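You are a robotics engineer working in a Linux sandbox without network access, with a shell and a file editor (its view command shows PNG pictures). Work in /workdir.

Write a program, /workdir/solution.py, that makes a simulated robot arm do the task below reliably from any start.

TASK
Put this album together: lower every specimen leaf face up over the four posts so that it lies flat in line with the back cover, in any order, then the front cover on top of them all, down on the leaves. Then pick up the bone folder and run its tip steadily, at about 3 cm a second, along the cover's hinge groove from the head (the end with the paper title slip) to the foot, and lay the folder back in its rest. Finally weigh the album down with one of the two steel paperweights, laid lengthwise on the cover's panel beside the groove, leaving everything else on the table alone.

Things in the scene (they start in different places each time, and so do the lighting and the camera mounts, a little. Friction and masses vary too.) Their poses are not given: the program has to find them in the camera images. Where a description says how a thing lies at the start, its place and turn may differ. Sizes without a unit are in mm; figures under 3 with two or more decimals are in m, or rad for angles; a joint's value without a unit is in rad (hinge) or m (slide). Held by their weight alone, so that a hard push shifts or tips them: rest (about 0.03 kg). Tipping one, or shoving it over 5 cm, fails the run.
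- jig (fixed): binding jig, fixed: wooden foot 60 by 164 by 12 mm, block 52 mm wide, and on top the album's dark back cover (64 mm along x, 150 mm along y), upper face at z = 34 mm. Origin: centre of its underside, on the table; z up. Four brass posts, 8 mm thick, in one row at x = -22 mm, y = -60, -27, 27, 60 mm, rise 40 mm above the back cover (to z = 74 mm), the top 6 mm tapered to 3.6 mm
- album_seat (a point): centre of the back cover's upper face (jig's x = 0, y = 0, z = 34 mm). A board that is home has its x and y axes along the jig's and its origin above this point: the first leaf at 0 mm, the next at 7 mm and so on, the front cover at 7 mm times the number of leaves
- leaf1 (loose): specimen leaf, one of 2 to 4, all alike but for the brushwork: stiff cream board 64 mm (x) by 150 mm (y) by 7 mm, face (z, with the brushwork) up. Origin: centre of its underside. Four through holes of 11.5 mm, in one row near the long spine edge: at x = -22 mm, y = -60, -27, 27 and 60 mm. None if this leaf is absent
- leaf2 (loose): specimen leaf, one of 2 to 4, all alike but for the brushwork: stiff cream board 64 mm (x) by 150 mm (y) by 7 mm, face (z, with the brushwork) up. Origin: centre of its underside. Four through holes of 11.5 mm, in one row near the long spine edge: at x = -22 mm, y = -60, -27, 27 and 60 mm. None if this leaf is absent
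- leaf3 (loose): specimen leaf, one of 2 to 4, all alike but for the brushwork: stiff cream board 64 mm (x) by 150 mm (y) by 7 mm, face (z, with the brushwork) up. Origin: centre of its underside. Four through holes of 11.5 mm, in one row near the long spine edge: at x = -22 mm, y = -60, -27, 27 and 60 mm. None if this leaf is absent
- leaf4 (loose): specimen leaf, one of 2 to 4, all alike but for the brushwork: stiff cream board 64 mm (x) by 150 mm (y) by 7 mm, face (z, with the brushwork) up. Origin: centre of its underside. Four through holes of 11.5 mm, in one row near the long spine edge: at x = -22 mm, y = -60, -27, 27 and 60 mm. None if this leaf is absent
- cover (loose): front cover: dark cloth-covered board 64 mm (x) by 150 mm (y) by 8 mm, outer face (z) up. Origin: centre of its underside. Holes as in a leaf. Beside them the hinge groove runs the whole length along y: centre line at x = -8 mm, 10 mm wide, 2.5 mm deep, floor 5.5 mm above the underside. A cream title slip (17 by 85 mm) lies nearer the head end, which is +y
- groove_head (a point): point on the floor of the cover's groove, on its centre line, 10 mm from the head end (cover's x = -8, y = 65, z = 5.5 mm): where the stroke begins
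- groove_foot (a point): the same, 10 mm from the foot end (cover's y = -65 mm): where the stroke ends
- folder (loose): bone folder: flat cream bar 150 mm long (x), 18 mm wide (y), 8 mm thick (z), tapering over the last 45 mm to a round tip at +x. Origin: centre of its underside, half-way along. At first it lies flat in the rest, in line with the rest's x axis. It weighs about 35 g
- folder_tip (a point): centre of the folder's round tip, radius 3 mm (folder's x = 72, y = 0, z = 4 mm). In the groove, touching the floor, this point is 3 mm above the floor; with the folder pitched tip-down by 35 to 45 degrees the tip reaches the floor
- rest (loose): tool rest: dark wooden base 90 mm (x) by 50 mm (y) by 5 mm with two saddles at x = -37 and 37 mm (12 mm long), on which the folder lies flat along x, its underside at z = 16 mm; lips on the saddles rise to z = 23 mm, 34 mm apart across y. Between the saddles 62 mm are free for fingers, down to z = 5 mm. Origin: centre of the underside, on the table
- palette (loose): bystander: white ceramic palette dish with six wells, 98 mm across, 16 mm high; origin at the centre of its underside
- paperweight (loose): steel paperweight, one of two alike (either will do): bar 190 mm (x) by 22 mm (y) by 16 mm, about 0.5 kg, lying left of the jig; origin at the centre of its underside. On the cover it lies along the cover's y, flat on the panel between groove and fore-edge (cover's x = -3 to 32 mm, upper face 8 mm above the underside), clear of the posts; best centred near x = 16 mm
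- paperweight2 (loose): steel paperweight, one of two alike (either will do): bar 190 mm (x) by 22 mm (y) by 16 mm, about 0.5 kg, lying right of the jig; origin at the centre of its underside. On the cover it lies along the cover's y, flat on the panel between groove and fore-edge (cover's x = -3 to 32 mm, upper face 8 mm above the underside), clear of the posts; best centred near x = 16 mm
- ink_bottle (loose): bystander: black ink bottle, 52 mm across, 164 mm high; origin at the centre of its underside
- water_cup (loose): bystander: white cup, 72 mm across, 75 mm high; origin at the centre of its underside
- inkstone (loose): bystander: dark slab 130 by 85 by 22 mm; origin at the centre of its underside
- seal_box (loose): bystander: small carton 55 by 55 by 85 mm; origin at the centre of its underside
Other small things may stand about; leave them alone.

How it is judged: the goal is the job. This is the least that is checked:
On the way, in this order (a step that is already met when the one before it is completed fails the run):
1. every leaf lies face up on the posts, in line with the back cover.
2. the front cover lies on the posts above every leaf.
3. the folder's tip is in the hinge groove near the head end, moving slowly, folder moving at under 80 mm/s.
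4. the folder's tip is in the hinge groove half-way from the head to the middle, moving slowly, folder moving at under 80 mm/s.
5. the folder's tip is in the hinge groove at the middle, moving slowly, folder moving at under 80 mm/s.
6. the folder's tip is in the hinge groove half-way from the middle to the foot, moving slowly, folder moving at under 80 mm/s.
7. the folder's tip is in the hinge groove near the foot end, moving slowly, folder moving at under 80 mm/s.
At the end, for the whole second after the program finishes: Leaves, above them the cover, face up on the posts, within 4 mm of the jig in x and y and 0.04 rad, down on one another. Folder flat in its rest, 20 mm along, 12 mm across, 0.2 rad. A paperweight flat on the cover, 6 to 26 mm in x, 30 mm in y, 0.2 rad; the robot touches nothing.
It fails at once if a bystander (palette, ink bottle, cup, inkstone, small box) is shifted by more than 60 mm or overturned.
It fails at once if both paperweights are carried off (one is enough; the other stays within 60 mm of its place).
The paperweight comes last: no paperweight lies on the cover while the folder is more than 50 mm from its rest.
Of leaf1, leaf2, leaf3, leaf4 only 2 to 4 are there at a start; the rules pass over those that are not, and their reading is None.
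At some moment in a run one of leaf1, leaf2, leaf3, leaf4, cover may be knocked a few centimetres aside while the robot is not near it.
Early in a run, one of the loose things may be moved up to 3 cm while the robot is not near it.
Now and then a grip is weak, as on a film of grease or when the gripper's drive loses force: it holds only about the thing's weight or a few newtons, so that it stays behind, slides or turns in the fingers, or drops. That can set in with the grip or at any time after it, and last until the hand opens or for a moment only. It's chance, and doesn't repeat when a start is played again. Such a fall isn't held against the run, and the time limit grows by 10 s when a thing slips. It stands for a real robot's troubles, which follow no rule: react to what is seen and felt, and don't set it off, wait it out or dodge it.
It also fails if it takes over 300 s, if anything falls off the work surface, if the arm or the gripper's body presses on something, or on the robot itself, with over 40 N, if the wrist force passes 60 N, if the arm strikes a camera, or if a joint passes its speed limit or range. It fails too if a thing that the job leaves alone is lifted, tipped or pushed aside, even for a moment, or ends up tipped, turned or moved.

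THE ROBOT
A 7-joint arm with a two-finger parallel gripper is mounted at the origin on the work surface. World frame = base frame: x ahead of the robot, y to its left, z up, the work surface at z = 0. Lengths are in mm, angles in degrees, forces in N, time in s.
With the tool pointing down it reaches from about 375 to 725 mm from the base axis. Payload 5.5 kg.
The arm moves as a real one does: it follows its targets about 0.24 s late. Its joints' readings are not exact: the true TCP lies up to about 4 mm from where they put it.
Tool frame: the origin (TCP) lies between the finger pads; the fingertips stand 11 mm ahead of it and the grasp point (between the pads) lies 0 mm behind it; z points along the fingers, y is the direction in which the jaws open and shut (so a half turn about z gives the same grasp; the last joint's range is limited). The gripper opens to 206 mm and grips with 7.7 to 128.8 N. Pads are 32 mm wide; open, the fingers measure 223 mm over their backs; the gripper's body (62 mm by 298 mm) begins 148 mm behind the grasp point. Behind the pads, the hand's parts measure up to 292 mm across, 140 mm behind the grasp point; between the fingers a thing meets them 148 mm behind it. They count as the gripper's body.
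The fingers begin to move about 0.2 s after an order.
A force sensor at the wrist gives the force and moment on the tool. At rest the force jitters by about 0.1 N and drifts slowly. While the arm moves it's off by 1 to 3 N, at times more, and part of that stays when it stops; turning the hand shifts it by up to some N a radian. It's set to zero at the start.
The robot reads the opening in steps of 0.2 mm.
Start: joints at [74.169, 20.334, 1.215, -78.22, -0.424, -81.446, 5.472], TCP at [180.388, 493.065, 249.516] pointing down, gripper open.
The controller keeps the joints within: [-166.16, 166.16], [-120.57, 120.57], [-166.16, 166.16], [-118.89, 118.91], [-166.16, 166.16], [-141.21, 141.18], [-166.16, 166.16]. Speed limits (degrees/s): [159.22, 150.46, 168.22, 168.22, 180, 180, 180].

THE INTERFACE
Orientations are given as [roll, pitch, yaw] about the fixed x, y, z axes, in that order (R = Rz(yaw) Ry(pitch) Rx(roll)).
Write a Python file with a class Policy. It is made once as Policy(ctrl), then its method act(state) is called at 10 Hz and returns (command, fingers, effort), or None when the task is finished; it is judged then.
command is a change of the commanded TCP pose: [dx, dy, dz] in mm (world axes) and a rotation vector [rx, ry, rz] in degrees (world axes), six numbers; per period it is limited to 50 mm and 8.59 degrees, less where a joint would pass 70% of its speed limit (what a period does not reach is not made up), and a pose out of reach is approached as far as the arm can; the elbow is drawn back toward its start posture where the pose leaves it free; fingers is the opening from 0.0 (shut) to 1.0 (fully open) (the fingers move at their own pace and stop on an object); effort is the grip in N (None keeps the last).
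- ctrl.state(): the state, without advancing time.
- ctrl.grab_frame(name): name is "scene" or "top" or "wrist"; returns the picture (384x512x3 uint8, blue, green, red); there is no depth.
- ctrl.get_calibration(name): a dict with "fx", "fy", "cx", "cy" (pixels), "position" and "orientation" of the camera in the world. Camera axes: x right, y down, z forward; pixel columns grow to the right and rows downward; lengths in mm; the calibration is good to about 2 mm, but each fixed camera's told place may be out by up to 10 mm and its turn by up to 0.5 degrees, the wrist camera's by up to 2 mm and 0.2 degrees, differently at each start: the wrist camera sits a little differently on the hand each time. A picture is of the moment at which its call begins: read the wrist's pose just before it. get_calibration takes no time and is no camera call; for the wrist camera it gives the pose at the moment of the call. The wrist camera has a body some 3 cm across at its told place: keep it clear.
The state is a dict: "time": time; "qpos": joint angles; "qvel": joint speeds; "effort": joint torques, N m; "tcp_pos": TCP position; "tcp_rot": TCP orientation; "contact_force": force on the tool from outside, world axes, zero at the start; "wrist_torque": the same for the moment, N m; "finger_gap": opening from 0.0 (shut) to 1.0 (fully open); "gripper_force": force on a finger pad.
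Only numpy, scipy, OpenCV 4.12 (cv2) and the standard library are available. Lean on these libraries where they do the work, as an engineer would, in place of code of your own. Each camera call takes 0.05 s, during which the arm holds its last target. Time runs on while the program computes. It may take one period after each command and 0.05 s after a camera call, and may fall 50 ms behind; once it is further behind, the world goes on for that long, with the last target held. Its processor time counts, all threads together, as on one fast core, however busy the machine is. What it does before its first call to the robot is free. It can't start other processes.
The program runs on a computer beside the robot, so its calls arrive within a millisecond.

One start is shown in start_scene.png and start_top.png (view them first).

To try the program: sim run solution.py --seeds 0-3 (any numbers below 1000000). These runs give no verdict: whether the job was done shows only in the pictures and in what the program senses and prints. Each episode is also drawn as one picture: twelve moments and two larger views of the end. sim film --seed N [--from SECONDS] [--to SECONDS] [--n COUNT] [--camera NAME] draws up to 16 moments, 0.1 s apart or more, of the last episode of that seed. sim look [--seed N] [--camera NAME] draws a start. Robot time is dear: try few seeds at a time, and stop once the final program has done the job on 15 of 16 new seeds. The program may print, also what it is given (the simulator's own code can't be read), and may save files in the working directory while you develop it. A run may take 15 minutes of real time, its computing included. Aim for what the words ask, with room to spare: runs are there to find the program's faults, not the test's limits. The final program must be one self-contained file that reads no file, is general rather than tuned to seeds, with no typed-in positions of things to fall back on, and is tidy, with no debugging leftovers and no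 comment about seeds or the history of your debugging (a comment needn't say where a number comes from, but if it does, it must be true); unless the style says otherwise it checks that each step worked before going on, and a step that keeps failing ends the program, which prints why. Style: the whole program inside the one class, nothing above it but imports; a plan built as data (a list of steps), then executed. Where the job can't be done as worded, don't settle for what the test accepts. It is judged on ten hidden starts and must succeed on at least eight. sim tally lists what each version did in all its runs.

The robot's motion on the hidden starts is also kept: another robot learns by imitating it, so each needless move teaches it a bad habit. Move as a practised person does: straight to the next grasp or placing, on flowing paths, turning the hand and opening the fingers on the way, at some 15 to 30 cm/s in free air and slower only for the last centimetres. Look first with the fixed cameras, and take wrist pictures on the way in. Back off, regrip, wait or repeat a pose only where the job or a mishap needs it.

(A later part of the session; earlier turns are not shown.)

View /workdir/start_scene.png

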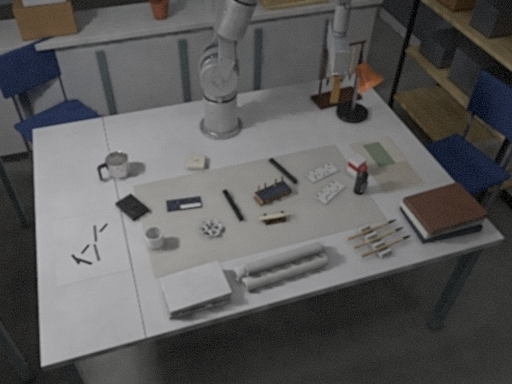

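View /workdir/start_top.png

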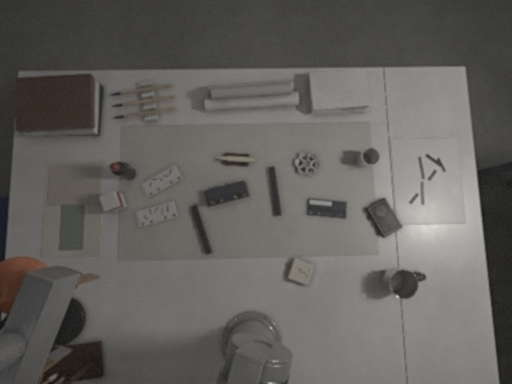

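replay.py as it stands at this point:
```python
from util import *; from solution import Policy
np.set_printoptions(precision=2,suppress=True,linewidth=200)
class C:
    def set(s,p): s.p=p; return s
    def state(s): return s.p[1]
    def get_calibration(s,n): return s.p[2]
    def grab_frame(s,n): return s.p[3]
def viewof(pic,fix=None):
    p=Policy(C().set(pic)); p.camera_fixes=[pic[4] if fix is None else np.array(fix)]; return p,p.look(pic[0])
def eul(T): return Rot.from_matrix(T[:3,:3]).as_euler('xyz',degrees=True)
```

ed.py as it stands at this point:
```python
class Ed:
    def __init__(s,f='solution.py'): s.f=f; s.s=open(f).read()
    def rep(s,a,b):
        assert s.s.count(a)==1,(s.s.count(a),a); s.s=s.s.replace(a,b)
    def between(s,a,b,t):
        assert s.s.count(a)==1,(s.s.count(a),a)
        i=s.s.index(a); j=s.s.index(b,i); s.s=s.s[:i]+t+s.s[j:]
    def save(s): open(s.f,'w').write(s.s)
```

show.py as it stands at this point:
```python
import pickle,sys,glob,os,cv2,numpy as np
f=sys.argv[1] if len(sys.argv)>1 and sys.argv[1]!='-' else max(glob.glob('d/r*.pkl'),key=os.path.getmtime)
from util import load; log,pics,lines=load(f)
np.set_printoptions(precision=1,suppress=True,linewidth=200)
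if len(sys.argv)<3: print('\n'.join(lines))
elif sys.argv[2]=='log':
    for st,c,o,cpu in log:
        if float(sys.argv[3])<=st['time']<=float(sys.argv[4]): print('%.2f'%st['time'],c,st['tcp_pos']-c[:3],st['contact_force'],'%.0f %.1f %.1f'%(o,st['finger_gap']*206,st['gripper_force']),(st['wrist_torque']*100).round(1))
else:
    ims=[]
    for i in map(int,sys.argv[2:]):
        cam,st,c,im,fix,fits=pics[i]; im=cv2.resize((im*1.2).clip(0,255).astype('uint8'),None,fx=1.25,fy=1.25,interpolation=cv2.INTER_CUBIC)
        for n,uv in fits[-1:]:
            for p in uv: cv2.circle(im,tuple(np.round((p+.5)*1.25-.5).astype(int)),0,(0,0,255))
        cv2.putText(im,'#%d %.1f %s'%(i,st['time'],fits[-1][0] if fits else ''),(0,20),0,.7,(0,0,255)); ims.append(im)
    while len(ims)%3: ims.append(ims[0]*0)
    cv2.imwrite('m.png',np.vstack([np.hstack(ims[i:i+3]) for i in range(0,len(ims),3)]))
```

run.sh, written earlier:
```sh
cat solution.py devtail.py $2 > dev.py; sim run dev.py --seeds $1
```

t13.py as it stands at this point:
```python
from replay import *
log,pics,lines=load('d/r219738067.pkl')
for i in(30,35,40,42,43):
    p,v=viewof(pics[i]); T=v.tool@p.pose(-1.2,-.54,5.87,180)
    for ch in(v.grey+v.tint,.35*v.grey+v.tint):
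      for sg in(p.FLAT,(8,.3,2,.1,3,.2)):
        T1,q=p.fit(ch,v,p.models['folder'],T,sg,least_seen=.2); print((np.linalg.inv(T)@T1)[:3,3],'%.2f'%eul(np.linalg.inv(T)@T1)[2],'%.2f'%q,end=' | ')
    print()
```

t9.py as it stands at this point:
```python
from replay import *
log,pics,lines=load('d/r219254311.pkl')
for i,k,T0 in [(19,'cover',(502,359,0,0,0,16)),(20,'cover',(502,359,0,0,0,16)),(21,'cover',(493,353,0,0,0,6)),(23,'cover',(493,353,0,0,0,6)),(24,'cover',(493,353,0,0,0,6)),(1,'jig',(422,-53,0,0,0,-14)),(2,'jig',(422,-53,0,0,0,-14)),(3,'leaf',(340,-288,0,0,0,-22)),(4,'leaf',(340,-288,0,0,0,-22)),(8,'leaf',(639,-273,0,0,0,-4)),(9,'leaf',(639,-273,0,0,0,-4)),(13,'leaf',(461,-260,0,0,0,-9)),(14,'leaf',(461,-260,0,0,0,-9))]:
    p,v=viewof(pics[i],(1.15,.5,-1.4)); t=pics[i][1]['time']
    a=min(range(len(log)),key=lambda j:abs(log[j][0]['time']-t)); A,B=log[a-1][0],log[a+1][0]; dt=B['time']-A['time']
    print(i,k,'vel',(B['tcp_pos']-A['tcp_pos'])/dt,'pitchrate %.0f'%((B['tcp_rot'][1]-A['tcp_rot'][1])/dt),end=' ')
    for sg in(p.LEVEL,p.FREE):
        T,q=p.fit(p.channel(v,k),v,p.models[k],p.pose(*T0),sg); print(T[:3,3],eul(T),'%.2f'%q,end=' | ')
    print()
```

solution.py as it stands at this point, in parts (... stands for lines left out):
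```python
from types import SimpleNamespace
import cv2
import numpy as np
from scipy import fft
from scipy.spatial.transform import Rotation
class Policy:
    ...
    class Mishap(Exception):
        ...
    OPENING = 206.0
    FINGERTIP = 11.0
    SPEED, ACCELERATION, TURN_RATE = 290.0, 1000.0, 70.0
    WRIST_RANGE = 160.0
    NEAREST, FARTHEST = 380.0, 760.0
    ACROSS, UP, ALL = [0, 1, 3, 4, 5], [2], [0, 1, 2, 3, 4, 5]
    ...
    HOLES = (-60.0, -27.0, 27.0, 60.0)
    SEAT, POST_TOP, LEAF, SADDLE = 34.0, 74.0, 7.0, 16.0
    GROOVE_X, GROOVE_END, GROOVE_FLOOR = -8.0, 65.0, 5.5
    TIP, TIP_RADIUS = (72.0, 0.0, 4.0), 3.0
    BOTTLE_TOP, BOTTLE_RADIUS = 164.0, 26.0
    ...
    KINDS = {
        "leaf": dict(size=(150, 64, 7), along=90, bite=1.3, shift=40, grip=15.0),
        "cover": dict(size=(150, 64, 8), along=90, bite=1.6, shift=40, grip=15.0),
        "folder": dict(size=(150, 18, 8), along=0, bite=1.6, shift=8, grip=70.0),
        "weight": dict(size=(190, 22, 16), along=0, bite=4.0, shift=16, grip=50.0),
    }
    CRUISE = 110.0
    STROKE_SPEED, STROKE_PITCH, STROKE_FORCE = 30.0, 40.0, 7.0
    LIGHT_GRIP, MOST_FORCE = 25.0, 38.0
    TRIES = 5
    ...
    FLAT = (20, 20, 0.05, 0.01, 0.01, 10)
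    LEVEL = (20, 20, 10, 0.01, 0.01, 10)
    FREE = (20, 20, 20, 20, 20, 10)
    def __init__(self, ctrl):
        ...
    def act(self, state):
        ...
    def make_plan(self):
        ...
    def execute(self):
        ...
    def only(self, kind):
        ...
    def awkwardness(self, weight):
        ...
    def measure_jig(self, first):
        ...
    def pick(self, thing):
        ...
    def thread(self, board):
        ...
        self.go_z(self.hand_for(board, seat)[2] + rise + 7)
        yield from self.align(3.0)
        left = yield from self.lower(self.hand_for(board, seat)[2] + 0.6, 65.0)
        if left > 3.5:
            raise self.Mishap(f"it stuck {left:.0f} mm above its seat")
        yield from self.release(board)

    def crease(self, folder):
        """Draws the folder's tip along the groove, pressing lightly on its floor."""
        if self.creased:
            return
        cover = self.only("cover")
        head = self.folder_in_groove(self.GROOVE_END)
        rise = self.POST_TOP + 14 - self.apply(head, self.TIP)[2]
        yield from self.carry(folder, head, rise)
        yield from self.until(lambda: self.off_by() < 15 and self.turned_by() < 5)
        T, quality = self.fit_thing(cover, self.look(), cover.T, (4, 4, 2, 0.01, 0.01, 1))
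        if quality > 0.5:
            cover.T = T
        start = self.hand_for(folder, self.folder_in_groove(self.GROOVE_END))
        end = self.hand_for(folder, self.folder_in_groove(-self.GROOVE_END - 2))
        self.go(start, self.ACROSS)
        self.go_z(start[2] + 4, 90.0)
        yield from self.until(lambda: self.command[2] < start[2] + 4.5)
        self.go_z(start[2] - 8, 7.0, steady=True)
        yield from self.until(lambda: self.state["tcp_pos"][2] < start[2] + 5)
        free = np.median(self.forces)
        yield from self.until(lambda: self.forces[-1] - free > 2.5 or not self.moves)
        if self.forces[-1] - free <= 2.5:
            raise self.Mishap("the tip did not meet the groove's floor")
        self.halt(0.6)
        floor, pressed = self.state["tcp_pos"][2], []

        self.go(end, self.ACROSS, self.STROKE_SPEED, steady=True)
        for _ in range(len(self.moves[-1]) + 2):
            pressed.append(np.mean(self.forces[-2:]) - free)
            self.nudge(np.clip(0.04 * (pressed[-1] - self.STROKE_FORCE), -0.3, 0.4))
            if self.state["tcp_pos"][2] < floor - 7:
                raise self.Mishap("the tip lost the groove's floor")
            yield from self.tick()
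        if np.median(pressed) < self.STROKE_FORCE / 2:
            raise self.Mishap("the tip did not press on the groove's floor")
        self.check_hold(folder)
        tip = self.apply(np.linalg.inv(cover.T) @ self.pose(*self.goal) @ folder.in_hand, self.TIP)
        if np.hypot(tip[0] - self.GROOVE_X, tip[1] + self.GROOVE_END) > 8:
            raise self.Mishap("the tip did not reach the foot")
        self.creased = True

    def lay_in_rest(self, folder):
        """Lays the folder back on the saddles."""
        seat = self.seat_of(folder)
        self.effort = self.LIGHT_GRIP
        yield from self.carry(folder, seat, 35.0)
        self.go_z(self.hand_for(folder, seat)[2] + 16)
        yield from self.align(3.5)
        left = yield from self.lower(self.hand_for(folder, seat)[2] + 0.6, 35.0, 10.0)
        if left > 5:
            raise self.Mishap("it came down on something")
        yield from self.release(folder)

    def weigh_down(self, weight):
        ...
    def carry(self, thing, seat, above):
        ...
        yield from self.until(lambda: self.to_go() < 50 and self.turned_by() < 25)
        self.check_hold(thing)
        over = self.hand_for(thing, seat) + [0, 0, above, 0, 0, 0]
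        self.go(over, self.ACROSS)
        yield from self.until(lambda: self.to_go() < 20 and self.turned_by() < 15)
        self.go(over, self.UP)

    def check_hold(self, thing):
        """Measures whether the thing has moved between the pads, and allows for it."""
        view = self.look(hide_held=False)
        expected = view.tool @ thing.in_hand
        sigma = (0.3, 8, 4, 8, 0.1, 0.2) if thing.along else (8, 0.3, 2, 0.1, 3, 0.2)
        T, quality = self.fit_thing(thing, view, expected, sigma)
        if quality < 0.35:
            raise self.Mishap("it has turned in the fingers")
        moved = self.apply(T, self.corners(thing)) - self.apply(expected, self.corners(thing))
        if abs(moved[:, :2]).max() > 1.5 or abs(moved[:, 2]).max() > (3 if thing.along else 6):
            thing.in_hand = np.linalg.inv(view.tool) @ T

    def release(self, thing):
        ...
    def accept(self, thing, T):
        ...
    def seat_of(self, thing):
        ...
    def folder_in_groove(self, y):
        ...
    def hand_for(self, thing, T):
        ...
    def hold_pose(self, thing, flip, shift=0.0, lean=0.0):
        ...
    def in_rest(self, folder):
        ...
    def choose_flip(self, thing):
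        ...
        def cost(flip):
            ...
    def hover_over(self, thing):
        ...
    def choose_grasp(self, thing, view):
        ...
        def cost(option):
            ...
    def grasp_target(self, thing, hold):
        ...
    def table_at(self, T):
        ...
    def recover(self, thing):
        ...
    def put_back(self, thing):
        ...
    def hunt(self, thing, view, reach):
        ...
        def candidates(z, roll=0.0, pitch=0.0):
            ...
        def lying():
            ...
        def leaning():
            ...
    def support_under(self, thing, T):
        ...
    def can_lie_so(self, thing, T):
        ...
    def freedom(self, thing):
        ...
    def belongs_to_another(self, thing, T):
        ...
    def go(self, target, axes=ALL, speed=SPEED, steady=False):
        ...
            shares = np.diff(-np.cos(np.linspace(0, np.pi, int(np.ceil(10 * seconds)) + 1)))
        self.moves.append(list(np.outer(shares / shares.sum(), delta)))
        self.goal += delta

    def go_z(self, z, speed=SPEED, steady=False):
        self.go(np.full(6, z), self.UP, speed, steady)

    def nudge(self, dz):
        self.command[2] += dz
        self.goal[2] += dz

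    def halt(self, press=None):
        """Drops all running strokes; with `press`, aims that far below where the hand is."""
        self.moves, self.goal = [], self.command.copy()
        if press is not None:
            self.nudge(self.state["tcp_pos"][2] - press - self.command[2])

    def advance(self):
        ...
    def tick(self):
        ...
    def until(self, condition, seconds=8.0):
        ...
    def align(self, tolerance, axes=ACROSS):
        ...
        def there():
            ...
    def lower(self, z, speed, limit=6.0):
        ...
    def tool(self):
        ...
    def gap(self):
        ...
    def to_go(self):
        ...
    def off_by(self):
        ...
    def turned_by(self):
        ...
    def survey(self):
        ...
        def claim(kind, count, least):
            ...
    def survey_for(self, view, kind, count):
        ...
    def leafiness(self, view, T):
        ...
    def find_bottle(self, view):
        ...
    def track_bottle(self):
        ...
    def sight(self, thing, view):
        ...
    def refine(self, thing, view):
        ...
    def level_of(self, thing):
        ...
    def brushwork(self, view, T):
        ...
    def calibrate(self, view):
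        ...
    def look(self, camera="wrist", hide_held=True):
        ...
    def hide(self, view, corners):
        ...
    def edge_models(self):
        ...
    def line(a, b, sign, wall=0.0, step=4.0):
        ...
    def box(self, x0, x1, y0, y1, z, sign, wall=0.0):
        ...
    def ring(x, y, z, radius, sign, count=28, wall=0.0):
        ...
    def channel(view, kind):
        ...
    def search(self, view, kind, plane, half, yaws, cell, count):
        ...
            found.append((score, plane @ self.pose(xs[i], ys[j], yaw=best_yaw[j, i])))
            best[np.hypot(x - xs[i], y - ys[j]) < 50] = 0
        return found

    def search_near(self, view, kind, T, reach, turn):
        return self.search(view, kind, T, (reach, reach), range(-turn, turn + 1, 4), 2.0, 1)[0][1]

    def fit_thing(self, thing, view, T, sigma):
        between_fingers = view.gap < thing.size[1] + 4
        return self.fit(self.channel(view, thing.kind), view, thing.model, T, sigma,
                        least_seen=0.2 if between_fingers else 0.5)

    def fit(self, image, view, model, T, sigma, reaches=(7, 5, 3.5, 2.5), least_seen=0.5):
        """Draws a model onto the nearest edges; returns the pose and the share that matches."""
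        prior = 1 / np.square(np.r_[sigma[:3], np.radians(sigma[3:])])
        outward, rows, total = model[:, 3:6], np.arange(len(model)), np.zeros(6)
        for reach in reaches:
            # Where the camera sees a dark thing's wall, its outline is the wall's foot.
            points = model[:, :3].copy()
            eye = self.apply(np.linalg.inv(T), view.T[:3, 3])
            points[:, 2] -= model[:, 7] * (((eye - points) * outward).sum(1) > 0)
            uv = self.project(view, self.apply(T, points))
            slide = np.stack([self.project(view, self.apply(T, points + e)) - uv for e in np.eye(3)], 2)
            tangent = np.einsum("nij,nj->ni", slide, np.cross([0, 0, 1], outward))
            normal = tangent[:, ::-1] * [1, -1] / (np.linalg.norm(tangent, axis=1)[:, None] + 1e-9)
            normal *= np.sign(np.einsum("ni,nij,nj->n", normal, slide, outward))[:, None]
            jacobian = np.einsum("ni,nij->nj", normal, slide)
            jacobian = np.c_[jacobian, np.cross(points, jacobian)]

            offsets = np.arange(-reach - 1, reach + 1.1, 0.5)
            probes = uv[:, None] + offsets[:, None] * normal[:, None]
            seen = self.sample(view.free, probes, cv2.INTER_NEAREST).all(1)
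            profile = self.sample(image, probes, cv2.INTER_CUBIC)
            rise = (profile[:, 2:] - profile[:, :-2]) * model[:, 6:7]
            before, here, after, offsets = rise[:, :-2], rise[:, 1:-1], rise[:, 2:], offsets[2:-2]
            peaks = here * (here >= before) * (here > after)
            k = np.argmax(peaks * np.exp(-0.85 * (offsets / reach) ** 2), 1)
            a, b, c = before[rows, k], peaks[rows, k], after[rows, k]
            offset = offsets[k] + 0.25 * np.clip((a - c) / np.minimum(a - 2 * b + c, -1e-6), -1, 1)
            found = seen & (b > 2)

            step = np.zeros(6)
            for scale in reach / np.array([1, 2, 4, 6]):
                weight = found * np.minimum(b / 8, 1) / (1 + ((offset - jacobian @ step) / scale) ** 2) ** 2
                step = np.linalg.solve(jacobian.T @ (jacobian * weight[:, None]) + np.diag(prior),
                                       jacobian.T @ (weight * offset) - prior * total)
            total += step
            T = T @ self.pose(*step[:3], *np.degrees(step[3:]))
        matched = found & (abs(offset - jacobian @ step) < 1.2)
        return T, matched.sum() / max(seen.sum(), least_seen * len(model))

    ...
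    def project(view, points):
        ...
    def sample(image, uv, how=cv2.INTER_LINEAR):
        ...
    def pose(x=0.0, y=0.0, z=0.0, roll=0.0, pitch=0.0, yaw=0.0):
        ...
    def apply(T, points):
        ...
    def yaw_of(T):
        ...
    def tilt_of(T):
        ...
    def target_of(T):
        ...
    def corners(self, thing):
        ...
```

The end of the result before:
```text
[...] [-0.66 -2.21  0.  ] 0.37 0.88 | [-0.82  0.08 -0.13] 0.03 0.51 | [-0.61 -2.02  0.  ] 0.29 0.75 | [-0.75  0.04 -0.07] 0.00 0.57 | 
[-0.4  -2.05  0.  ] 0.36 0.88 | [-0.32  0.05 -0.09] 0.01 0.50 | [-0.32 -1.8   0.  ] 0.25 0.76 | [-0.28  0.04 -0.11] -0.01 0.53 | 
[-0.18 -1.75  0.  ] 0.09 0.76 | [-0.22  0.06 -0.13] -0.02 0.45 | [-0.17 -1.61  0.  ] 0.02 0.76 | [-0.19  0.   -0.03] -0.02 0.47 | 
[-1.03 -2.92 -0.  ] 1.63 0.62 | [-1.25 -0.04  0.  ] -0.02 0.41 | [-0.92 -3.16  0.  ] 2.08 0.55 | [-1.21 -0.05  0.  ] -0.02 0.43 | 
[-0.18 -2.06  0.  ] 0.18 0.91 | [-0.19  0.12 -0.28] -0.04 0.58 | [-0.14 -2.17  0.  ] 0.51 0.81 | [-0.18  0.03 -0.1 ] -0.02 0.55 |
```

```bash
cd /workdir; cat > t13.py <<'E'
from replay import *
log,pics,lines=load('d/r219738067.pkl'); o=[]
for i in(29,30,42):
  for sg in((20,20,.05,.01,.01,10),(8,.3,2,.1,3,.2)):
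    p,v=viewof(pics[i]); T=v.tool@p.pose(-1.2,-.54,5.87,180)
    T1,q=p.fit(.35*v.grey+v.tint,v,p.models['folder'],T,sg,least_seen=.2)
    uv=p.project(v,p.apply(T1,p.models['folder'][:,:3])); x0,y0=238,100
    r=cv2.resize(pics[i][3][y0:y0+125,x0:x0+40],None,fx=8,fy=8,interpolation=cv2.INTER_CUBIC)
    for w in uv: cv2.circle(r,tuple(np.round((w-[x0,y0]+.5)*8-.5).astype(int)),2,(0,0,255),-1)
    cv2.putText(r,'%.2f'%q,(0,20),0,.8,(0,0,255)); o.append(r)
cv2.imwrite('m.png',np.hstack(o))
E
python3 t13.py;  python3 t5.py 0 100 | grep -oE "^[0-9]+|-?[0-9]+\]$|FAIL.*" | paste -sd' ' | tr -d '[]'
```

View /workdir/m.png

```text
0 96 1 88 2 73 3 77 4 78 5 75 6 86 7 97 8 83 9 103 10 99 11 79 12 77 13 74 14 94 15 85 16 97 17 93 18 92 19 90 20 104 21 79 22 99 23 -101 24 74 25 103 26 77 27 77 28 102 29 88 30 80 31 80 32 97 33 87 34 -79 35 104 36 101 37 78 38 87 39 82 40 83 41 93 42 99 43 83 44 95 45 99 46 93 47 105 48 88 49 107 50 91 51 97 52 74 53 96 54 79 55 98 56 -93 57 97 58 74 59 104 60 103 61 96 62 100 63 84 64 96 65 73 66 87 67 82 68 94 69 88 70 73 71 81 72 74 73 77 74 99 75 106 76 103 77 76 78 84 79 86 80 91 81 80 82 82 83 88 84 82 85 96 86 77 87 81 88 85 89 96 90 105 91 104 92 74 93 88 94 99 95 97 96 101 97 75 98 72 99 89
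```

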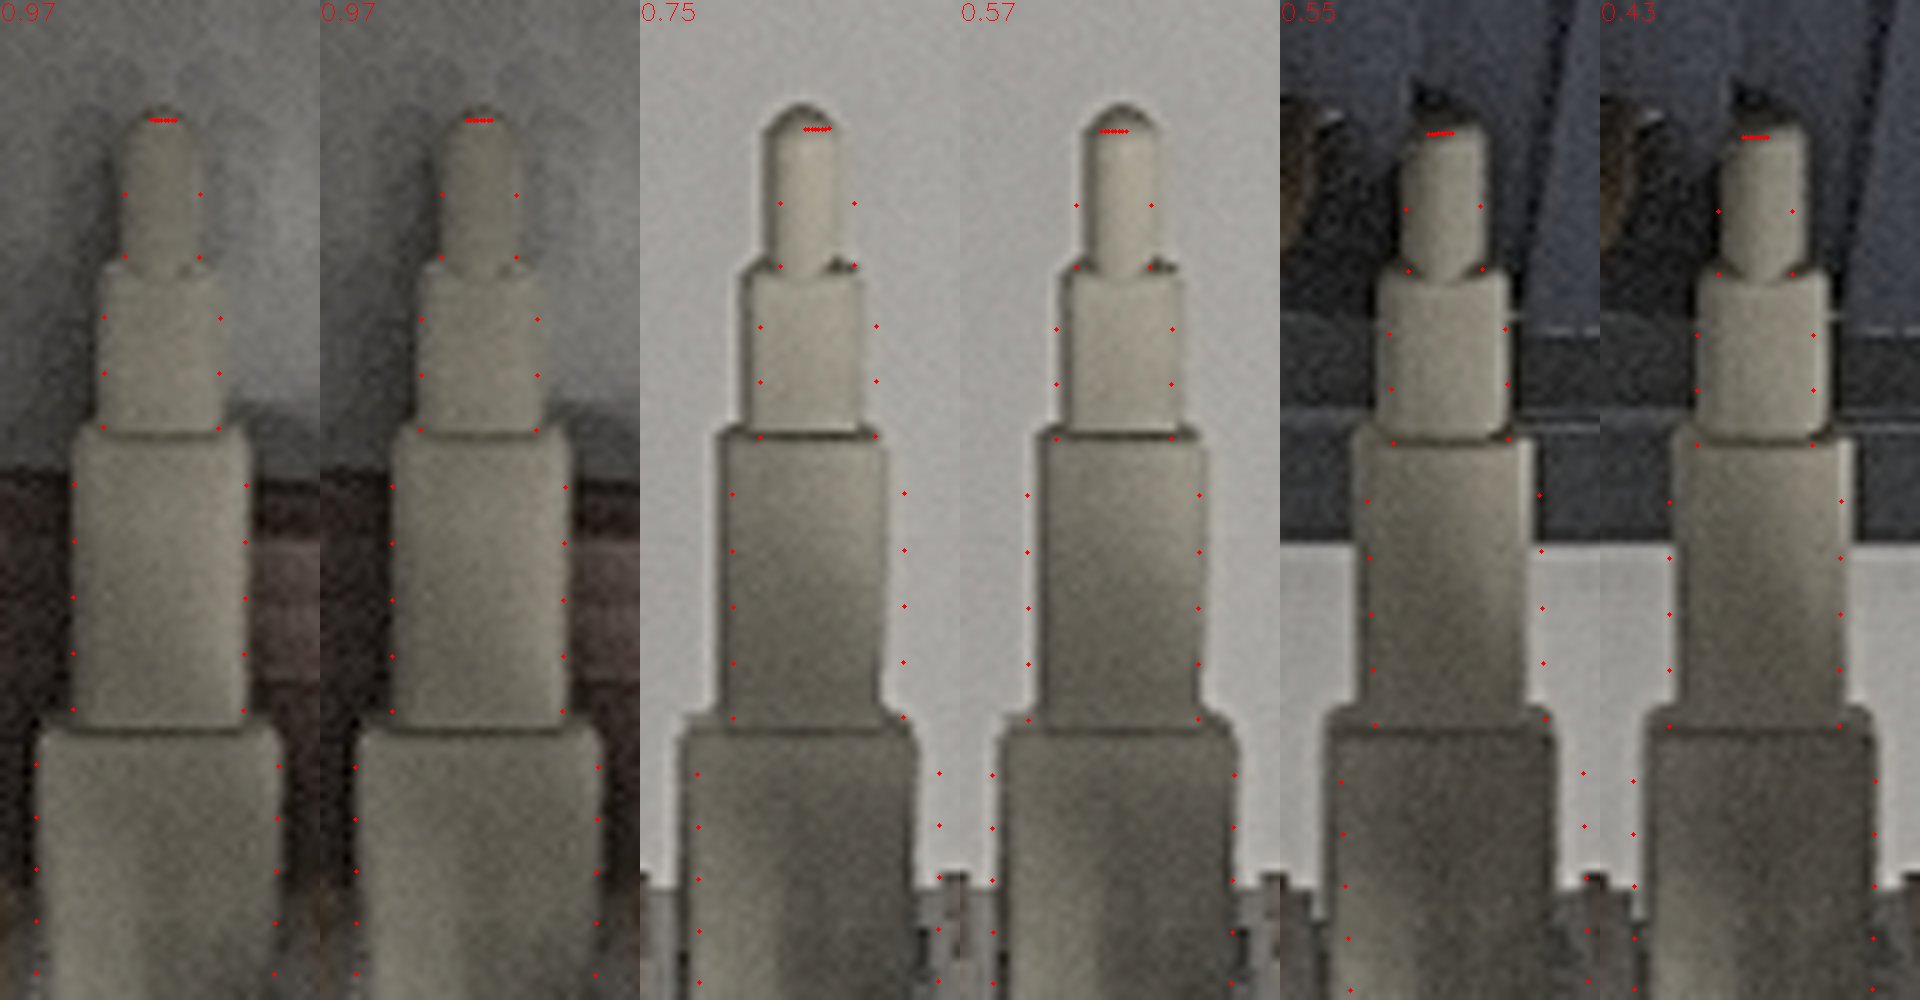

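```bash
cd /workdir; python3 - <<'E'
from ed import Ed
e=Ed()
e.between("    def fit_thing(","    def fit(",'''    def fit_thing(self, thing, view, T, sigma):
        image = self.channel(view, thing.kind)
        if thing is self.held and thing.kind == "folder":
            image = np.dstack([view.grey, view.tint])
        between_fingers = view.gap < thing.size[1] + 4
        return self.fit(image, view, thing.model, T, sigma, least_seen=0.2 if between_fingers else 0.5)

''')
e.rep('''"""Draws a model onto the nearest edges; returns the pose and the share that matches."""''',
'''"""Draws a model onto the nearest edges; returns the pose and the share that matches.

        In an image of several channels, a step of either sign counts as an edge.
        """''')
e.rep('''            rise = (profile[:, 2:] - profile[:, :-2]) * model[:, 6:7]
''','''            rise = profile[:, 2:] - profile[:, :-2]
            rise = np.linalg.norm(rise, axis=2) if rise.ndim == 3 else rise * model[:, 6:7]
''')
e.between("    def crease(","    def lay_in_rest(",'''    def crease(self, folder):
        """Draws the folder's tip along the groove, pressing on its floor."""
        if self.creased:
            return
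        head = self.folder_in_groove(self.GROOVE_END)
        yield from self.carry(folder, head, self.POST_TOP + 14 - self.apply(head, self.TIP)[2])
        yield from self.until(lambda: self.off_by() < 15 and self.turned_by() < 5)
        free = yield from self.touch_groove(folder)

        cover = self.only("cover")
        floor, pressed = self.state["tcp_pos"][2], []
        end = self.hand_for(folder, self.folder_in_groove(-self.GROOVE_END - 2))
        self.go(end, self.ACROSS, self.STROKE_SPEED, steady=True)
        for _ in range(len(self.moves[-1]) + 2):
            pressed.append(np.mean(self.forces[-2:]) - free)
            tip = self.apply(np.linalg.inv(cover.T) @ self.tool() @ folder.in_hand, self.TIP)
            self.nudge(cover.T[:3, :3] @ [np.clip(0.12 * (self.GROOVE_X - tip[0]), -0.2, 0.2), 0,
                                          np.clip(0.04 * (pressed[-1] - self.STROKE_FORCE), -0.3, 0.4)])
            if self.state["tcp_pos"][2] < floor - 7:
                raise self.Mishap("the tip lost the groove's floor")
            yield from self.tick()
        if np.median(pressed) < self.STROKE_FORCE / 2:
            raise self.Mishap("the tip did not press on the groove's floor")
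        self.check_hold(folder)
        tip = self.apply(np.linalg.inv(cover.T) @ self.pose(*self.goal) @ folder.in_hand, self.TIP)
        if np.hypot(tip[0] - self.GROOVE_X, tip[1] + self.GROOVE_END) > 8:
            raise self.Mishap("the tip did not reach the foot")
        self.creased = True

''')
e.rep('''    def check_hold(self, thing):''','''    def touch_groove(self, folder):
        """Sets the tip down at the groove's head; returns the force read just before it touched."""
        def aim():
            cover = self.only("cover")
            T, quality = self.fit_thing(cover, self.look(), cover.T, (4, 4, 2, 0.01, 0.01, 1))
            if quality > 0.5:
                cover.T = T
            target = self.hand_for(folder, self.folder_in_groove(self.GROOVE_END))
            self.go(target, self.ACROSS)
            return target[2]

        z = aim()
        self.go_z(z + 4, 90.0)
        yield from self.until(lambda: self.command[2] < z + 4.5)
        self.go_z(z - 8, 7.0, steady=True)
        yield from self.until(lambda: self.state["tcp_pos"][2] < z + 7)
        aim()
        yield from self.tick()
        free = np.median(self.forces)
        yield from self.until(lambda: self.forces[-1] - free > 2.5 or not self.moves)
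        if self.forces[-1] - free <= 2.5:
            raise self.Mishap("the tip did not meet the groove's floor")
        self.halt(0.6)
        return free

    def check_hold(self, thing):''')
e.rep('''    def nudge(self, dz):
        self.command[2] += dz
        self.goal[2] += dz
''','''    def nudge(self, shift):
        self.command[:3] += shift
        self.goal[:3] += shift
''')
e.rep('self.nudge(self.state["tcp_pos"][2] - press - self.command[2])','self.nudge([0, 0, self.state["tcp_pos"][2] - press - self.command[2]])')
e.save()
E
cat > t13.py <<'E'
from replay import *
for f,I,T0 in(('d/r219738067.pkl',(30,35,40,42,43),(-1.2,-.54,5.87)),('d/r219254311.pkl',(31,33,34),(-1.96,-.12,5.4))):
  log,pics,lines=load(f)
  for i in I:
    p,v=viewof(pics[i]); T=v.tool@p.pose(*T0,180)
    T1,q=p.fit(np.dstack([v.grey,v.tint]),v,p.models['folder'],T,(8,.3,2,.1,3,.2),least_seen=.2); print(i,(np.linalg.inv(T)@T1)[:3,3],eul(np.linalg.inv(T)@T1),'%.2f'%q)
E
python3 t13.py
cat >> devtail.py <<'E'
    def tick(s):
        if s.state['time']>150: print('DEV TIMEOUT'); s.program=iter([])
        yield from super().tick()
E
sh run.sh 20-23 2>&1 | grep -v drawn
```

```text
30 [ 1.12 -0.23  0.2 ] [ 0.   -0.2  -0.06] 0.92
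35 [ 1.17 -0.21  0.21] [ 0.    0.24 -0.01] 1.00
40 [ 1.25 -0.17  0.04] [ 0.   -0.02 -0.05] 0.81
42 [-1.16 -0.18  0.04] [ 0.   -0.54 -0.09] 0.78
43 [ 1.32 -0.25  0.31] [ 0.   -0.53 -0.08] 0.86
31 [ 0.27  0.16 -0.52] [-0.    0.49  0.03] 0.71
33 [ 0.44 -0.03 -0.27] [ 0.   -0.62 -0.08] 0.95
34 [ 0.07  0.2  -0.49] [-0.    0.5   0.05] 0.63
seed 20: stopped at 60.85 s: the force at the wrist passed 60 N (60.85 s, 1.92 s of it while the program computed)
  peaks (forces smoothed over 0.04 s; joint_speed as a share of its limit): {'wrist_N': 77.55, 'joint_speed': 0.42}
  printed:
    d/r34100.pkl
    57.5 s: weigh_down weight: it does not lie as it should
seed 21: stopped at 60.34 s: the force at the wrist passed 60 N (60.34 s, 1.95 s of it while the program computed)
  peaks (forces smoothed over 0.04 s; joint_speed as a share of its limit): {'wrist_N': 64.48, 'joint_speed': 0.47}
  printed:
    d/r33341.pkl
    45.6 s: weigh_down weight: the hand pressed too hard
    57.2 s: weigh_down weight: it does not lie as it should
seed 22: ran (71.41 s, 0.51 s of it while the program computed)
  peaks (forces smoothed over 0.04 s; joint_speed as a share of its limit): {'wrist_N': 20.27, 'joint_speed': 0.29}
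  printed:
    d/r3447.pkl
    70.0 s: album of 4 leaves finished
seed 23: ran (74.63 s, 0.57 s of it while the program computed)
  peaks (forces smoothed over 0.04 s; joint_speed as a share of its limit): {'wrist_N': 58.93, 'joint_speed': 0.34}
  printed:
    d/r23789.pkl
    62.0 s: weigh_down weight: the hand pressed too hard
    73.2 s: album of 4 leaves finished
4 run
```

```bash
cd /workdir; for f in 34100 33341 23789 3447; do echo == $f; python3 show.py d/r$f.pkl | grep -v " cal " | awk '/PICK folder/{p=1} p' | grep -v sight | cut -c1-150; done; python3 show.py d/r23789.pkl log 60.3 62.5 | cut -c1-130; python3 show.py d/r33341.pkl log 44 46 | cut -c1-130
```

```text
== 34100
35.0 PICK folder
36.4    hold [0. 0. 5.] lean 0
36.6    fit refine #27 q 0.89 [673.16 -79.9   14.55] yaw 103.87 tilt 0.0 d [-0.56 -0.41 -0.  ] rel [-3.29  2.04 88.88]
37.8    lower left 1.3 dF [2.67 2.22 2.91] err [ 0.6  -0.28  1.3 ]
38.1    fit pick #28 q 0.82 [674.34 -81.68  14.55] yaw 104.92 tilt 0.0 d [-2.01 -0.71  0.  ] rel [-2.1   0.38  5.61]
38.1 CARRY folder
39.5    fit check_hold #29 q 0.80 [518.36 -17.85 129.73] yaw 98.17 tilt 24.0 d [ 1.22 -0.14  0.15] rel [-0.88  0.5   5.47]
40.1    fit aim #30 q 0.73 [431.94  -0.01  54.99] yaw 0.55 tilt 0.0 d [ 1.11 -0.67  1.18] rel [33.53 -6.69 74.95]
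40.8    fit aim #31 q 0.75 [432.16   0.31  55.11] yaw 0.64 tilt 0.0 d [0.22 0.32 0.12] rel [30.14  3.78 53.85]
46.1    fit check_hold #32 q 0.74 [ 430.07 -120.84  105.94] yaw 95.06 tilt 40.0 d [-0.57 -0.11 -0.05] rel [-2.67  0.5   5.66]
46.1 CARRY folder
47.4    fit check_hold #33 q 0.80 [570.3  -98.75 141.9 ] yaw 99.35 tilt 16.7 d [ 1.89 -0.15  0.28] rel [-0.21  0.5   5.34]
49.1    lower left 1.5 dF [3.74 3.4  1.73] err [0.09 0.06 1.5 ]
49.9    fit release #34 q 0.96 [672.27 -80.89  11.54] yaw 103.43 tilt 0.5 d [-0.8   1.2  -5.11] rel [-0.43  2.43 38.29]
49.9    accept True [-0.75  1.1  -3.01] yaw -0.44 tilt 0.5
49.9 PICK weight
51.1    hold [ 0.  0. 15.] lean 0
51.5    fit refine #36 q 1.00 [596.98  64.62  -1.25] yaw 160.97 tilt 0.0 d [-0.09  0.08  0.  ] rel [ 5.31  1.59 92.68]
52.8    lower left 0.7 dF [2.07 1.99 1.58] err [-0.67  0.24  0.74]
53.1    fit pick #37 q 0.97 [596.63  63.69  -1.25] yaw 160.83 tilt 0.0 d [ 0.03  0.99 -0.  ] rel [-2.09 -0.27 14.49]
53.1 CARRY weight
55.0    fit check_hold #38 q 0.86 [497.74  21.4   92.22] yaw 114.48 tilt 1.5 d [-0.27 -0.01 -0.58] rel [-2.37 -0.26 15.07]
56.7    lower left 1.0 dF [0.89 0.9  1.18] err [0.13 0.6  0.96]
57.5    fit release #39 q 0.91 [449.     0.39  72.83] yaw 90.65 tilt 0.4 d [-0.72 -0.7   8.47] rel [-2.38  1.74 29.46]
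57.5    accept False [-0.11 -0.84  9.72] yaw 0.01 tilt 0.4
57.5 RECOVER weight
58.2    accept False [-37.74  -3.52 -39.29] yaw 0.09 tilt 16.0
58.2 found [452.11 -37.21  23.82] 90.72891862063483 15.99997240588814 False
58.2 PICK weight
58.2 CPU 1.57
60.0    hold [ 8.   0.  14.4] lean 0
60.3    fit refine #42 q 0.74 [451.93 -31.19  25.55] yaw 91.03 tilt 16.0 d [2.45 0.43 0.  ] rel [-17.48  -0.67  89.16]
== 33341
27.9 PICK folder
28.8    hold [0. 0. 5.] lean 0
29.0    fit refine #22 q 0.92 [643.74   1.43  14.01] yaw 78.92 tilt 0.0 d [-0.96 -0.29  0.  ] rel [-1.11  2.67 92.33]
30.1    lower left 1.4 dF [2.21 1.28 3.79] err [0.59 0.69 1.36]
30.4    fit pick #23 q 0.94 [643.57   0.33  14.01] yaw 78.97 tilt 0.0 d [-1.11 -0.04  0.  ] rel [-1.52 -0.22  5.63]
30.4 CARRY folder
31.7    fit check_hold #24 q 0.81 [564.51  32.11 130.98] yaw 79.26 tilt 21.8 d [-0.45  0.2  -0.26] rel [-1.96 -0.42  5.89]
32.0    fit aim #25 q 0.77 [499.58  46.09  47.27] yaw -14.26 tilt 0.0 d [ 2.85 -0.84  0.85] rel [37.37 -6.29 80.95]
32.8    fit aim #26 q 0.84 [499.88  46.97  48.67] yaw -14.17 tilt 0.0 d [0.07 0.93 1.4 ] rel [30.76  3.98 52.98]
38.2    fit check_hold #27 q 1.00 [466.84 -68.49  98.37] yaw 80.15 tilt 39.6 d [ 0.43  0.14 -0.31] rel [-1.09 -0.36  5.95]
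38.2 CARRY folder
39.4    fit check_hold #28 q 0.89 [557.59 -37.22 137.5 ] yaw 79.22 tilt 19.4 d [-0.43  0.2  -0.22] rel [-1.95 -0.41  5.85]
41.0    lower left 1.3 dF [1.83 1.7  1.94] err [0.1  0.24 1.28]
41.8    fit release #29 q 0.91 [643.56   1.76  17.29] yaw 78.87 tilt 0.3 d [0.04 0.3  1.4 ] rel [-0.59  2.27 32.4 ]
41.8    accept True [0.3  0.24 3.27] yaw -0.05 tilt 0.3
41.8 PICK weight
43.4    hold [ 0.  0. 15.] lean 0
43.7    fit refine #32 q 0.90 [449.63 223.96  -1.89] yaw 8.44 tilt 0.0 d [-0.03 -0.31 -0.  ] rel [-5.12 -3.51 96.  ]
45.1    lower left 1.1 dF [1.82 2.14 1.39] err [0.04 0.4  1.06]
45.4    fit pick #33 q 0.97 [449.92 224.55  -1.89] yaw 8.25 tilt 0.0 d [ 0.38  0.54 -0.  ] rel [ 0.54 -0.39 14.71]
45.4 CARRY weight
45.6 RECOVER weight
49.3    lower left 1.0 dF [2.63 1.89 1.26] err [0.14 0.41 1.  ]
50.8    accept False [159.13 108.03 -58.56] yaw -67.58 tilt 0.0
50.8 found [449.59 223.78  -1.89] 8.258114338409241 0.0 False
50.8 PICK weight
50.8    hold [ 0.   0.  14.4] lean 0
50.8    fit refine #37 q 0.99 [449.57 223.8   -1.89] yaw 8.23 tilt 0.0 d [ 0.03 -0.   -0.  ] rel [  0.48   0.65 150.74]
50.8 CPU 0.17
52.3    lower left 1.2 dF [1.79 2.37 2.98] err [0.55 0.59 1.23]
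52.6    fit pick #38 q 0.97 [449.99 224.82  -1.89] yaw 8.04 tilt 0.0 d [ 0.56  0.95 -0.  ] rel [ 0.16 -0.37 15.02]
52.6 CARRY weight
54.5    fit check_hold #39 q 0.93 [493.81 104.89  90.21] yaw 52.65 tilt 2.4 d [-0.21  0.05 -1.5 ] rel [-0.05 -0.42 16.52]
56.4    lower left 1.0 dF [1.41 1.13 1.45] err [0.12 0.34 0.95]
57.2    fit release #40 q 0.67 [516.94  41.92  64.93] yaw 75.35 tilt 0.2 d [-1.08 -1.74  7.01] rel [-0.83  1.73 30.39]
57.2    accept False [-0.72 -1.78  8.26] yaw -0.48 tilt 0.2
57.2 RECOVER weight
57.9    accept False [ 21.87 -20.   -30.06] yaw 0.66 tilt 20.0
57.9 found [490.65  26.74  26.61] -103.50417148220042 19.99999006301271 False
57.9 PICK weight
57.9 CPU 1.56
59.6    hold [-16.    0.   13.8] lean 0
60.0    fit refine #43 q 0.52 [491.53  22.28  28.15] yaw -103.63 tilt 20.0 d [ 3.25  1.71 -0.  ] rel [ 1.75 -5.41 90.17]
== 23789
43.4 PICK folder
44.7    hold [0. 0. 5.] lean 0
44.9    fit refine #34 q 0.89 [701.67 -69.15  14.02] yaw 79.89 tilt 0.0 d [-0.89 -0.51 -0.  ] rel [-2.58  3.02 88.74]
46.1    lower left 1.4 dF [3.36 1.54 2.6 ] err [0.36 0.14 1.37]
46.4    fit pick #35 q 0.97 [701.79 -69.42  14.02] yaw 79.70 tilt 0.0 d [-0.24 -0.16  0.  ] rel [ 1.35 -0.01  5.75]
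46.4 CARRY folder
47.9    fit check_hold #36 q 0.97 [585.83  27.15 131.86] yaw 80.11 tilt 24.6 d [ 0.17  0.18 -0.22] rel [ 1.52 -0.19  5.97]
48.4    fit aim #37 q 0.80 [522.11  66.84  63.4 ] yaw -13.63 tilt 0.0 d [1.59 2.04 3.3 ] rel [38.97 -2.2  61.5 ]
49.0    fit aim #38 q 0.87 [522.04  68.32  64.9 ] yaw -13.49 tilt 0.0 d [-0.41  1.42  1.49] rel [32.87  3.14 51.94]
54.7    fit check_hold #39 q 0.84 [490.54 -48.99 114.06] yaw 80.91 tilt 40.0 d [-2.12 -0.04  0.37] rel [-0.78  0.02  5.38]
54.7 CARRY folder
55.8    fit check_hold #40 q 1.00 [616.65 -65.15 142.91] yaw 79.88 tilt 17.1 d [-0.69  0.18 -0.11] rel [ 0.66 -0.19  5.87]
57.5    lower left 1.2 dF [1.17 1.63 1.7 ] err [-0.04 -0.37  1.24]
58.3    fit release #41 q 0.97 [701.3  -70.23  13.11] yaw 79.98 tilt 0.5 d [-0.76  0.2  -2.75] rel [-0.63  2.43 36.17]
58.3    accept True [-1.12  0.18 -0.9 ] yaw 0.09 tilt 0.5
58.3 PICK weight
59.8    hold [ 0.  0. 15.] lean 0
60.1    fit refine #43 q 1.00 [ 457.33 -144.93   -1.71] yaw 7.31 tilt 0.0 d [-0.17 -0.22  0.  ] rel [-8.7   0.05 99.44]
61.5    lower left 1.1 dF [1.65 0.71 1.75] err [0.1  0.48 1.07]
61.8    fit pick #44 q 0.85 [ 458.44 -144.19   -1.71] yaw 7.09 tilt 0.0 d [ 1.2  0.6 -0. ] rel [ 1.42 -0.14 14.71]
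61.8 CARRY weight
62.0 RECOVER weight
65.7    lower left 1.0 dF [1.26 1.53 2.22] err [0.17 0.38 1.01]
67.2    accept False [-222.12   29.18  -74.61] yaw -69.45 tilt 0.0
67.2 found [ 457.42 -144.61   -1.71] 7.0647827954505935 0.0 False
67.2 PICK weight
67.2    hold [ 0.   0.  14.4] lean 0
67.2    fit refine #47 q 1.00 [ 457.4  -144.63   -1.71] yaw 7.07 tilt 0.0 d [-0.03  0.01  0.  ] rel [ -0.19   1.89 150.1 ]
67.2 CPU 0.17
68.7    lower left 1.2 dF [2.51 0.89 4.61] err [0.57 0.17 1.25]
69.0    fit pick #48 q 0.84 [ 458.68 -144.04   -1.71] yaw 6.89 tilt 0.0 d [ 1.34  0.43 -0.  ] rel [ 0.94 -0.17 15.06]
69.0 CARRY weight
70.8    fit check_hold #49 q 0.79 [511.79  -5.05  93.9 ] yaw 52.95 tilt 1.7 d [-0.17 -0.02 -0.91] rel [ 0.77 -0.15 15.97]
72.4    lower left 0.7 dF [3.19 1.04 1.22] err [-1.52 -0.05  0.68]
73.2    fit release #50 q 0.78 [535.05  62.94  74.98] yaw 76.06 tilt 0.0 d [-1.79  0.59  1.1 ] rel [-1.65 -2.02 36.57]
73.2    accept True [-2.2   2.1   2.08] yaw -0.45 tilt 0.0
== 3447
46.6 PICK folder
47.7    hold [0. 0. 5.] lean 0
48.0    fit refine #33 q 0.92 [606.35  85.15  14.21] yaw 97.58 tilt 0.0 d [-1.05 -0.13 -0.  ] rel [ 3.89  1.9  88.8 ]
49.1    lower left 1.2 dF [1.51 0.92 1.61] err [0.42 0.35 1.2 ]
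49.4    fit pick #34 q 0.89 [606.56  84.01  14.21] yaw 97.56 tilt 0.0 d [-1.15 -0.06  0.  ] rel [-1.46 -0.12  5.55]
49.4 CARRY folder
50.8    fit check_hold #35 q 0.83 [591.55 -19.99 132.34] yaw 97.99 tilt 21.6 d [-0.43  0.1  -0.04] rel [-1.89 -0.23  5.59]
51.2    fit aim #36 q 0.80 [ 585.62 -120.17   62.62] yaw 5.20 tilt 0.0 d [ 2.79 -0.94  2.19] rel [24.41  3.48 74.68]
51.8    fit aim #37 q 0.84 [ 585.89 -120.34   62.53] yaw 5.17 tilt 0.0 d [ 0.25 -0.19 -0.09] rel [28.19  3.38 56.42]
57.4    fit check_hold #38 q 0.97 [ 591.83 -243.25  114.44] yaw 99.21 tilt 39.5 d [ 0.43  0.14 -0.31] rel [-1.03 -0.26  5.86]
57.4 CARRY folder
59.1    fit check_hold #39 q 0.95 [604.11  -5.54 136.9 ] yaw 97.93 tilt 10.8 d [0.51 0.08 0.1 ] rel [-0.95 -0.2   5.45]
60.7    lower left 1.5 dF [2.73 1.68 2.76] err [0.15 0.57 1.46]
61.5    fit release #40 q 0.89 [606.47  86.01  18.49] yaw 97.66 tilt 0.2 d [ 0.29 -0.    2.22] rel [ 0.14  2.19 31.56]
61.5    accept True [ 0.84 -0.22  4.28] yaw 0.07 tilt 0.2
61.5 PICK weight
63.4    hold [ 0.  0. 15.] lean 0
63.7    fit refine #42 q 0.90 [ 401.73 -145.9    -1.62] yaw 11.42 tilt 0.0 d [ 0.05  0.74 -0.  ] rel [-5.75  1.43 91.19]
65.1    lower left 1.1 dF [1.   1.3  1.37] err [0.11 0.35 1.12]
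65.4    fit pick #43 q 0.95 [ 402.29 -145.01   -1.62] yaw 11.22 tilt 0.0 d [ 0.73  0.75 -0.  ] rel [ 0.23 -0.42 15.63]
65.4 CARRY weight
67.5    fit check_hold #44 q 0.77 [ 552.7  -123.74   93.47] yaw 74.22 tilt 2.7 d [-0.26  0.07 -0.86] rel [-0.03 -0.49 16.49]
69.2    lower left 1.1 dF [2.47 0.96 0.66] err [0.28 0.25 1.1 ]
70.0    fit release #45 q 0.70 [ 603.01 -118.72   75.11] yaw 94.48 tilt 0.1 d [-0.16 -0.89  3.18] rel [ 0.26  1.38 34.08]
70.0    accept True [ 0.07 -1.2   4.58] yaw -0.69 tilt 0.1
60.32 [ 457.3 -144.9   40.   180.     0.     7.3] [ 2.2  1.  35.7] [ 0.6 -0.8  1.1] 35 49.9 0.0 [8.6 7.2 1.1]
60.42 [ 457.3 -144.9   35.   180.     0.     7.3] [ 1.5 -0.3 29.8] [ 0.4 -0.9  0.1] 35 38.3 0.0 [-0.9  2.3  1.9]
60.52 [ 457.3 -144.9   32.3  180.     0.     7.3] [ 0.7  0.3 20.8] [-0.2 -0.8 -0.3] 35 35.4 0.0 [4.  1.6 0.6]
60.62 [ 457.3 -144.9   29.   180.     0.     7.3] [-0.3  0.8 14.7] [ 1.1 -1.2 -0.6] 35 35.0 0.0 [5.7 3.9 0.8]
60.72 [ 457.3 -144.9   25.3  180.     0.     7.3] [-0.5  0.7 12.5] [-0.6 -1.5 -0.6] 35 35.0 0.0 [3.3 5.3 0.8]
60.82 [ 457.3 -144.9   21.6  180.     0.     7.3] [ 0.3  0.7 12.6] [-0.1 -0.6 -0.2] 35 35.0 0.0 [ 1.8  4.  -0.1]
60.92 [ 457.3 -144.9   18.2  180.     0.     7.3] [ 1.1  1.  12.6] [ 0.1 -0.6  0.3] 35 35.0 0.0 [1.8 2.2 0.2]
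61.02 [ 457.3 -144.9   15.6  180.     0.     7.3] [ 1.1  1.6 11.5] [-1.  -0.1  0.8] 35 35.0 0.0 [7.8 2.4 0.2]
61.12 [ 457.3 -144.9   13.9  180.     0.     7.3] [0.6 1.2 9.3] [-0.3 -1.   0.2] 35 35.0 0.0 [0.5 2.7 0.1]
61.22 [ 457.3 -144.9   13.3  180.     0.     7.3] [0.2 0.9 6.5] [-0.9 -1.2 -0.5] 35 35.0 0.0 [3.8 3.4 1.6]
61.32 [ 457.3 -144.9   13.3  180.     0.     7.3] [0.1 0.7 3.7] [-0.3 -1.4 -0. ] 35 35.0 0.0 [2.5 3.4 0.5]
61.42 [ 457.3 -144.9   13.3  180.     0.     7.3] [0.  0.6 1.9] [-0.3 -0.9  0.3] 35 35.0 0.0 [3.4 3.4 0.2]
61.52 [ 457.3 -144.9   13.3  180.     0.     7.3] [0.1 0.5 1.1] [-0.2 -0.5  0.4] 0 35.0 0.0 [3.8 2.  0.3]
61.62 [ 457.3 -144.9   13.3  180.     0.     7.3] [0.1 0.4 0.6] [-0.2 -0.4  0.1] 0 35.0 0.0 [2.6 3.4 1. ]
61.72 [ 457.3 -144.9   13.3  180.     0.     7.3] [-0.   0.4  0.1] [ 0.4 -0.7  0.3] 0 35.0 0.0 [3.5 3.  1.6]
61.82 [ 457.3 -144.9   17.9  180.     0.     7.3] [-0.3  0.4 -4.9] [-1.3  1.5 13.6] 0 21.8 49.7 [68.7 36.5 -0.7]
61.97 [ 457.3 -144.9   22.2  180.     0.     7.3] [-0.1  0.2 -9.3] [-9.5  8.9 62.3] 0 21.8 50.0 [292.1 254.9   4. ]
62.07 [ 457.3 -144.9   34.4  180.     0.     7.3] [  0.1   0.1 -21.4] [-0.2 -0.9 -5.8] 0 21.8 25.0 [6.6 7.1 1.4]
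62.17 [ 457.3 -144.9   53.2  180.     0.     7.3] [  0.2   0.  -38.5] [ 1.3 -0.7 -7.2] 0 21.8 25.0 [ -4.9 -17.7  -0.1]
62.27 [ 457.3 -144.9   76.2  180.     0.     7.3] [ -4.1   1.1 -56.2] [-0.8 -0.1 -8.8] 0 21.8 25.0 [ 5.7 16.5  1.7]
62.37 [ 457.3 -144.9  100.7  180.     0.     7.3] [ -5.1   1.4 -68.9] [-1.2 -0.1 -8.3] 0 21.8 25.0 [ 5.8 16.2  1.2]
62.47 [ 457.3 -144.9  123.7  180.     0.     7.3] [ -2.5   0.8 -74.2] [-0.6 -1.  -6.4] 0 21.8 25.0 [ 0.3 -2.3  1.6]
44.01 [449.6 224.   34.8 180.    0.    8.4] [ 2.  -1.5 29.2] [ 1.3 -0.8  1.2] 35 38.3 0.0 [-3.3  1.1 -0.2]
44.11 [449.6 224.   32.2 180.    0.    8.4] [-0.1  0.4 20.5] [-0.2  0.9 -0.4] 35 35.4 0.0 [7.3 6.7 1.6]
44.21 [449.6 224.   28.8 180.    0.    8.4] [-1.3  1.  14.6] [-1.1  0.1 -0.1] 35 35.0 0.0 [4.6 6.1 0.9]
44.31 [449.6 224.   25.1 180.    0.    8.4] [-1.1  0.8 12.5] [-0.2 -0.7 -0.6] 35 35.0 0.0 [ 2.2  4.1 -0.3]
44.41 [449.6 224.   21.4 180.    0.    8.4] [-0.2  1.  12.6] [-0.6 -0.4 -0.4] 35 35.0 0.0 [ 0.4  2.  -0.6]
44.51 [449.6 224.   18.1 180.    0.    8.4] [ 0.2  1.5 12.6] [ 0.2 -0.5  0.2] 35 35.0 0.0 [1.4 1.3 0.3]
44.61 [449.6 224.   15.4 180.    0.    8.4] [-0.1  1.8 11.5] [ 0.  -0.2  0.2] 35 35.0 0.0 [3.7 3.2 1.3]
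44.71 [449.6 224.   13.7 180.    0.    8.4] [-0.1  1.1  9.3] [ 0.5  0.1 -0.1] 35 35.0 0.0 [1.  2.1 0.4]
44.81 [449.6 224.   13.1 180.    0.    8.4] [-0.1  0.7  6.5] [-0.7 -0.2 -0.2] 35 35.0 0.0 [0.4 2.9 0.5]
44.91 [449.6 224.   13.1 180.    0.    8.4] [-0.1  0.5  3.7] [-0.6 -0.2 -0.1] 35 35.0 0.0 [1.4 2.  1.4]
45.01 [449.6 224.   13.1 180.    0.    8.4] [-0.   0.4  1.9] [-0.2 -0.2  0.2] 35 35.0 0.0 [1.7 3.2 0.6]
45.11 [449.6 224.   13.1 180.    0.    8.4] [0.  0.4 1.1] [-0.2 -0.5  0.1] 0 35.0 0.0 [2.2 2.7 1.1]
45.21 [449.6 224.   13.1 180.    0.    8.4] [0.1 0.4 0.6] [-0.1 -0.5 -0. ] 0 35.0 0.0 [3.4 2.7 1.7]
45.31 [449.6 224.   13.1 180.    0.    8.4] [-0.   0.3  0.1] [ 0.4 -0.5  0.3] 0 35.0 0.0 [3.5 2.8 2.7]
45.41 [449.6 224.   17.7 180.    0.    8.4] [-0.2  0.1 -4.9] [-1.3 -0.1 12.8] 0 21.8 49.1 [30.4 49.4  3.9]
45.56 [449.6 224.   22.  180.    0.    8.4] [ 0.1  0.1 -9.3] [-12.5   0.6  60.3] 0 21.8 50.0 [ 36.9 352.7   1.1]
45.66 [449.6 224.   34.2 180.    0.    8.4] [  0.4   0.2 -21.4] [-0.4 -0.6 -4.8] 0 21.8 25.0 [0.1 9.  1.5]
45.76 [449.6 224.   53.  180.    0.    8.4] [  0.5   0.3 -38.7] [ 2.8  0.2 -4.3] 0 21.8 25.0 [ 11.9 -14.1   0. ]
45.86 [449.6 224.   76.1 180.    0.    8.4] [ -3.3  -1.9 -56.5] [ 1.3 -0.6 -7.4] 0 21.8 25.0 [-4.7 13.   0. ]
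45.96 [449.6 224.  100.6 180.    0.    8.4] [ -4.2  -2.5 -69.1] [-1.3  0.8 -5.2] 0 21.8 25.0 [-4.6 10.8  0.2]
```

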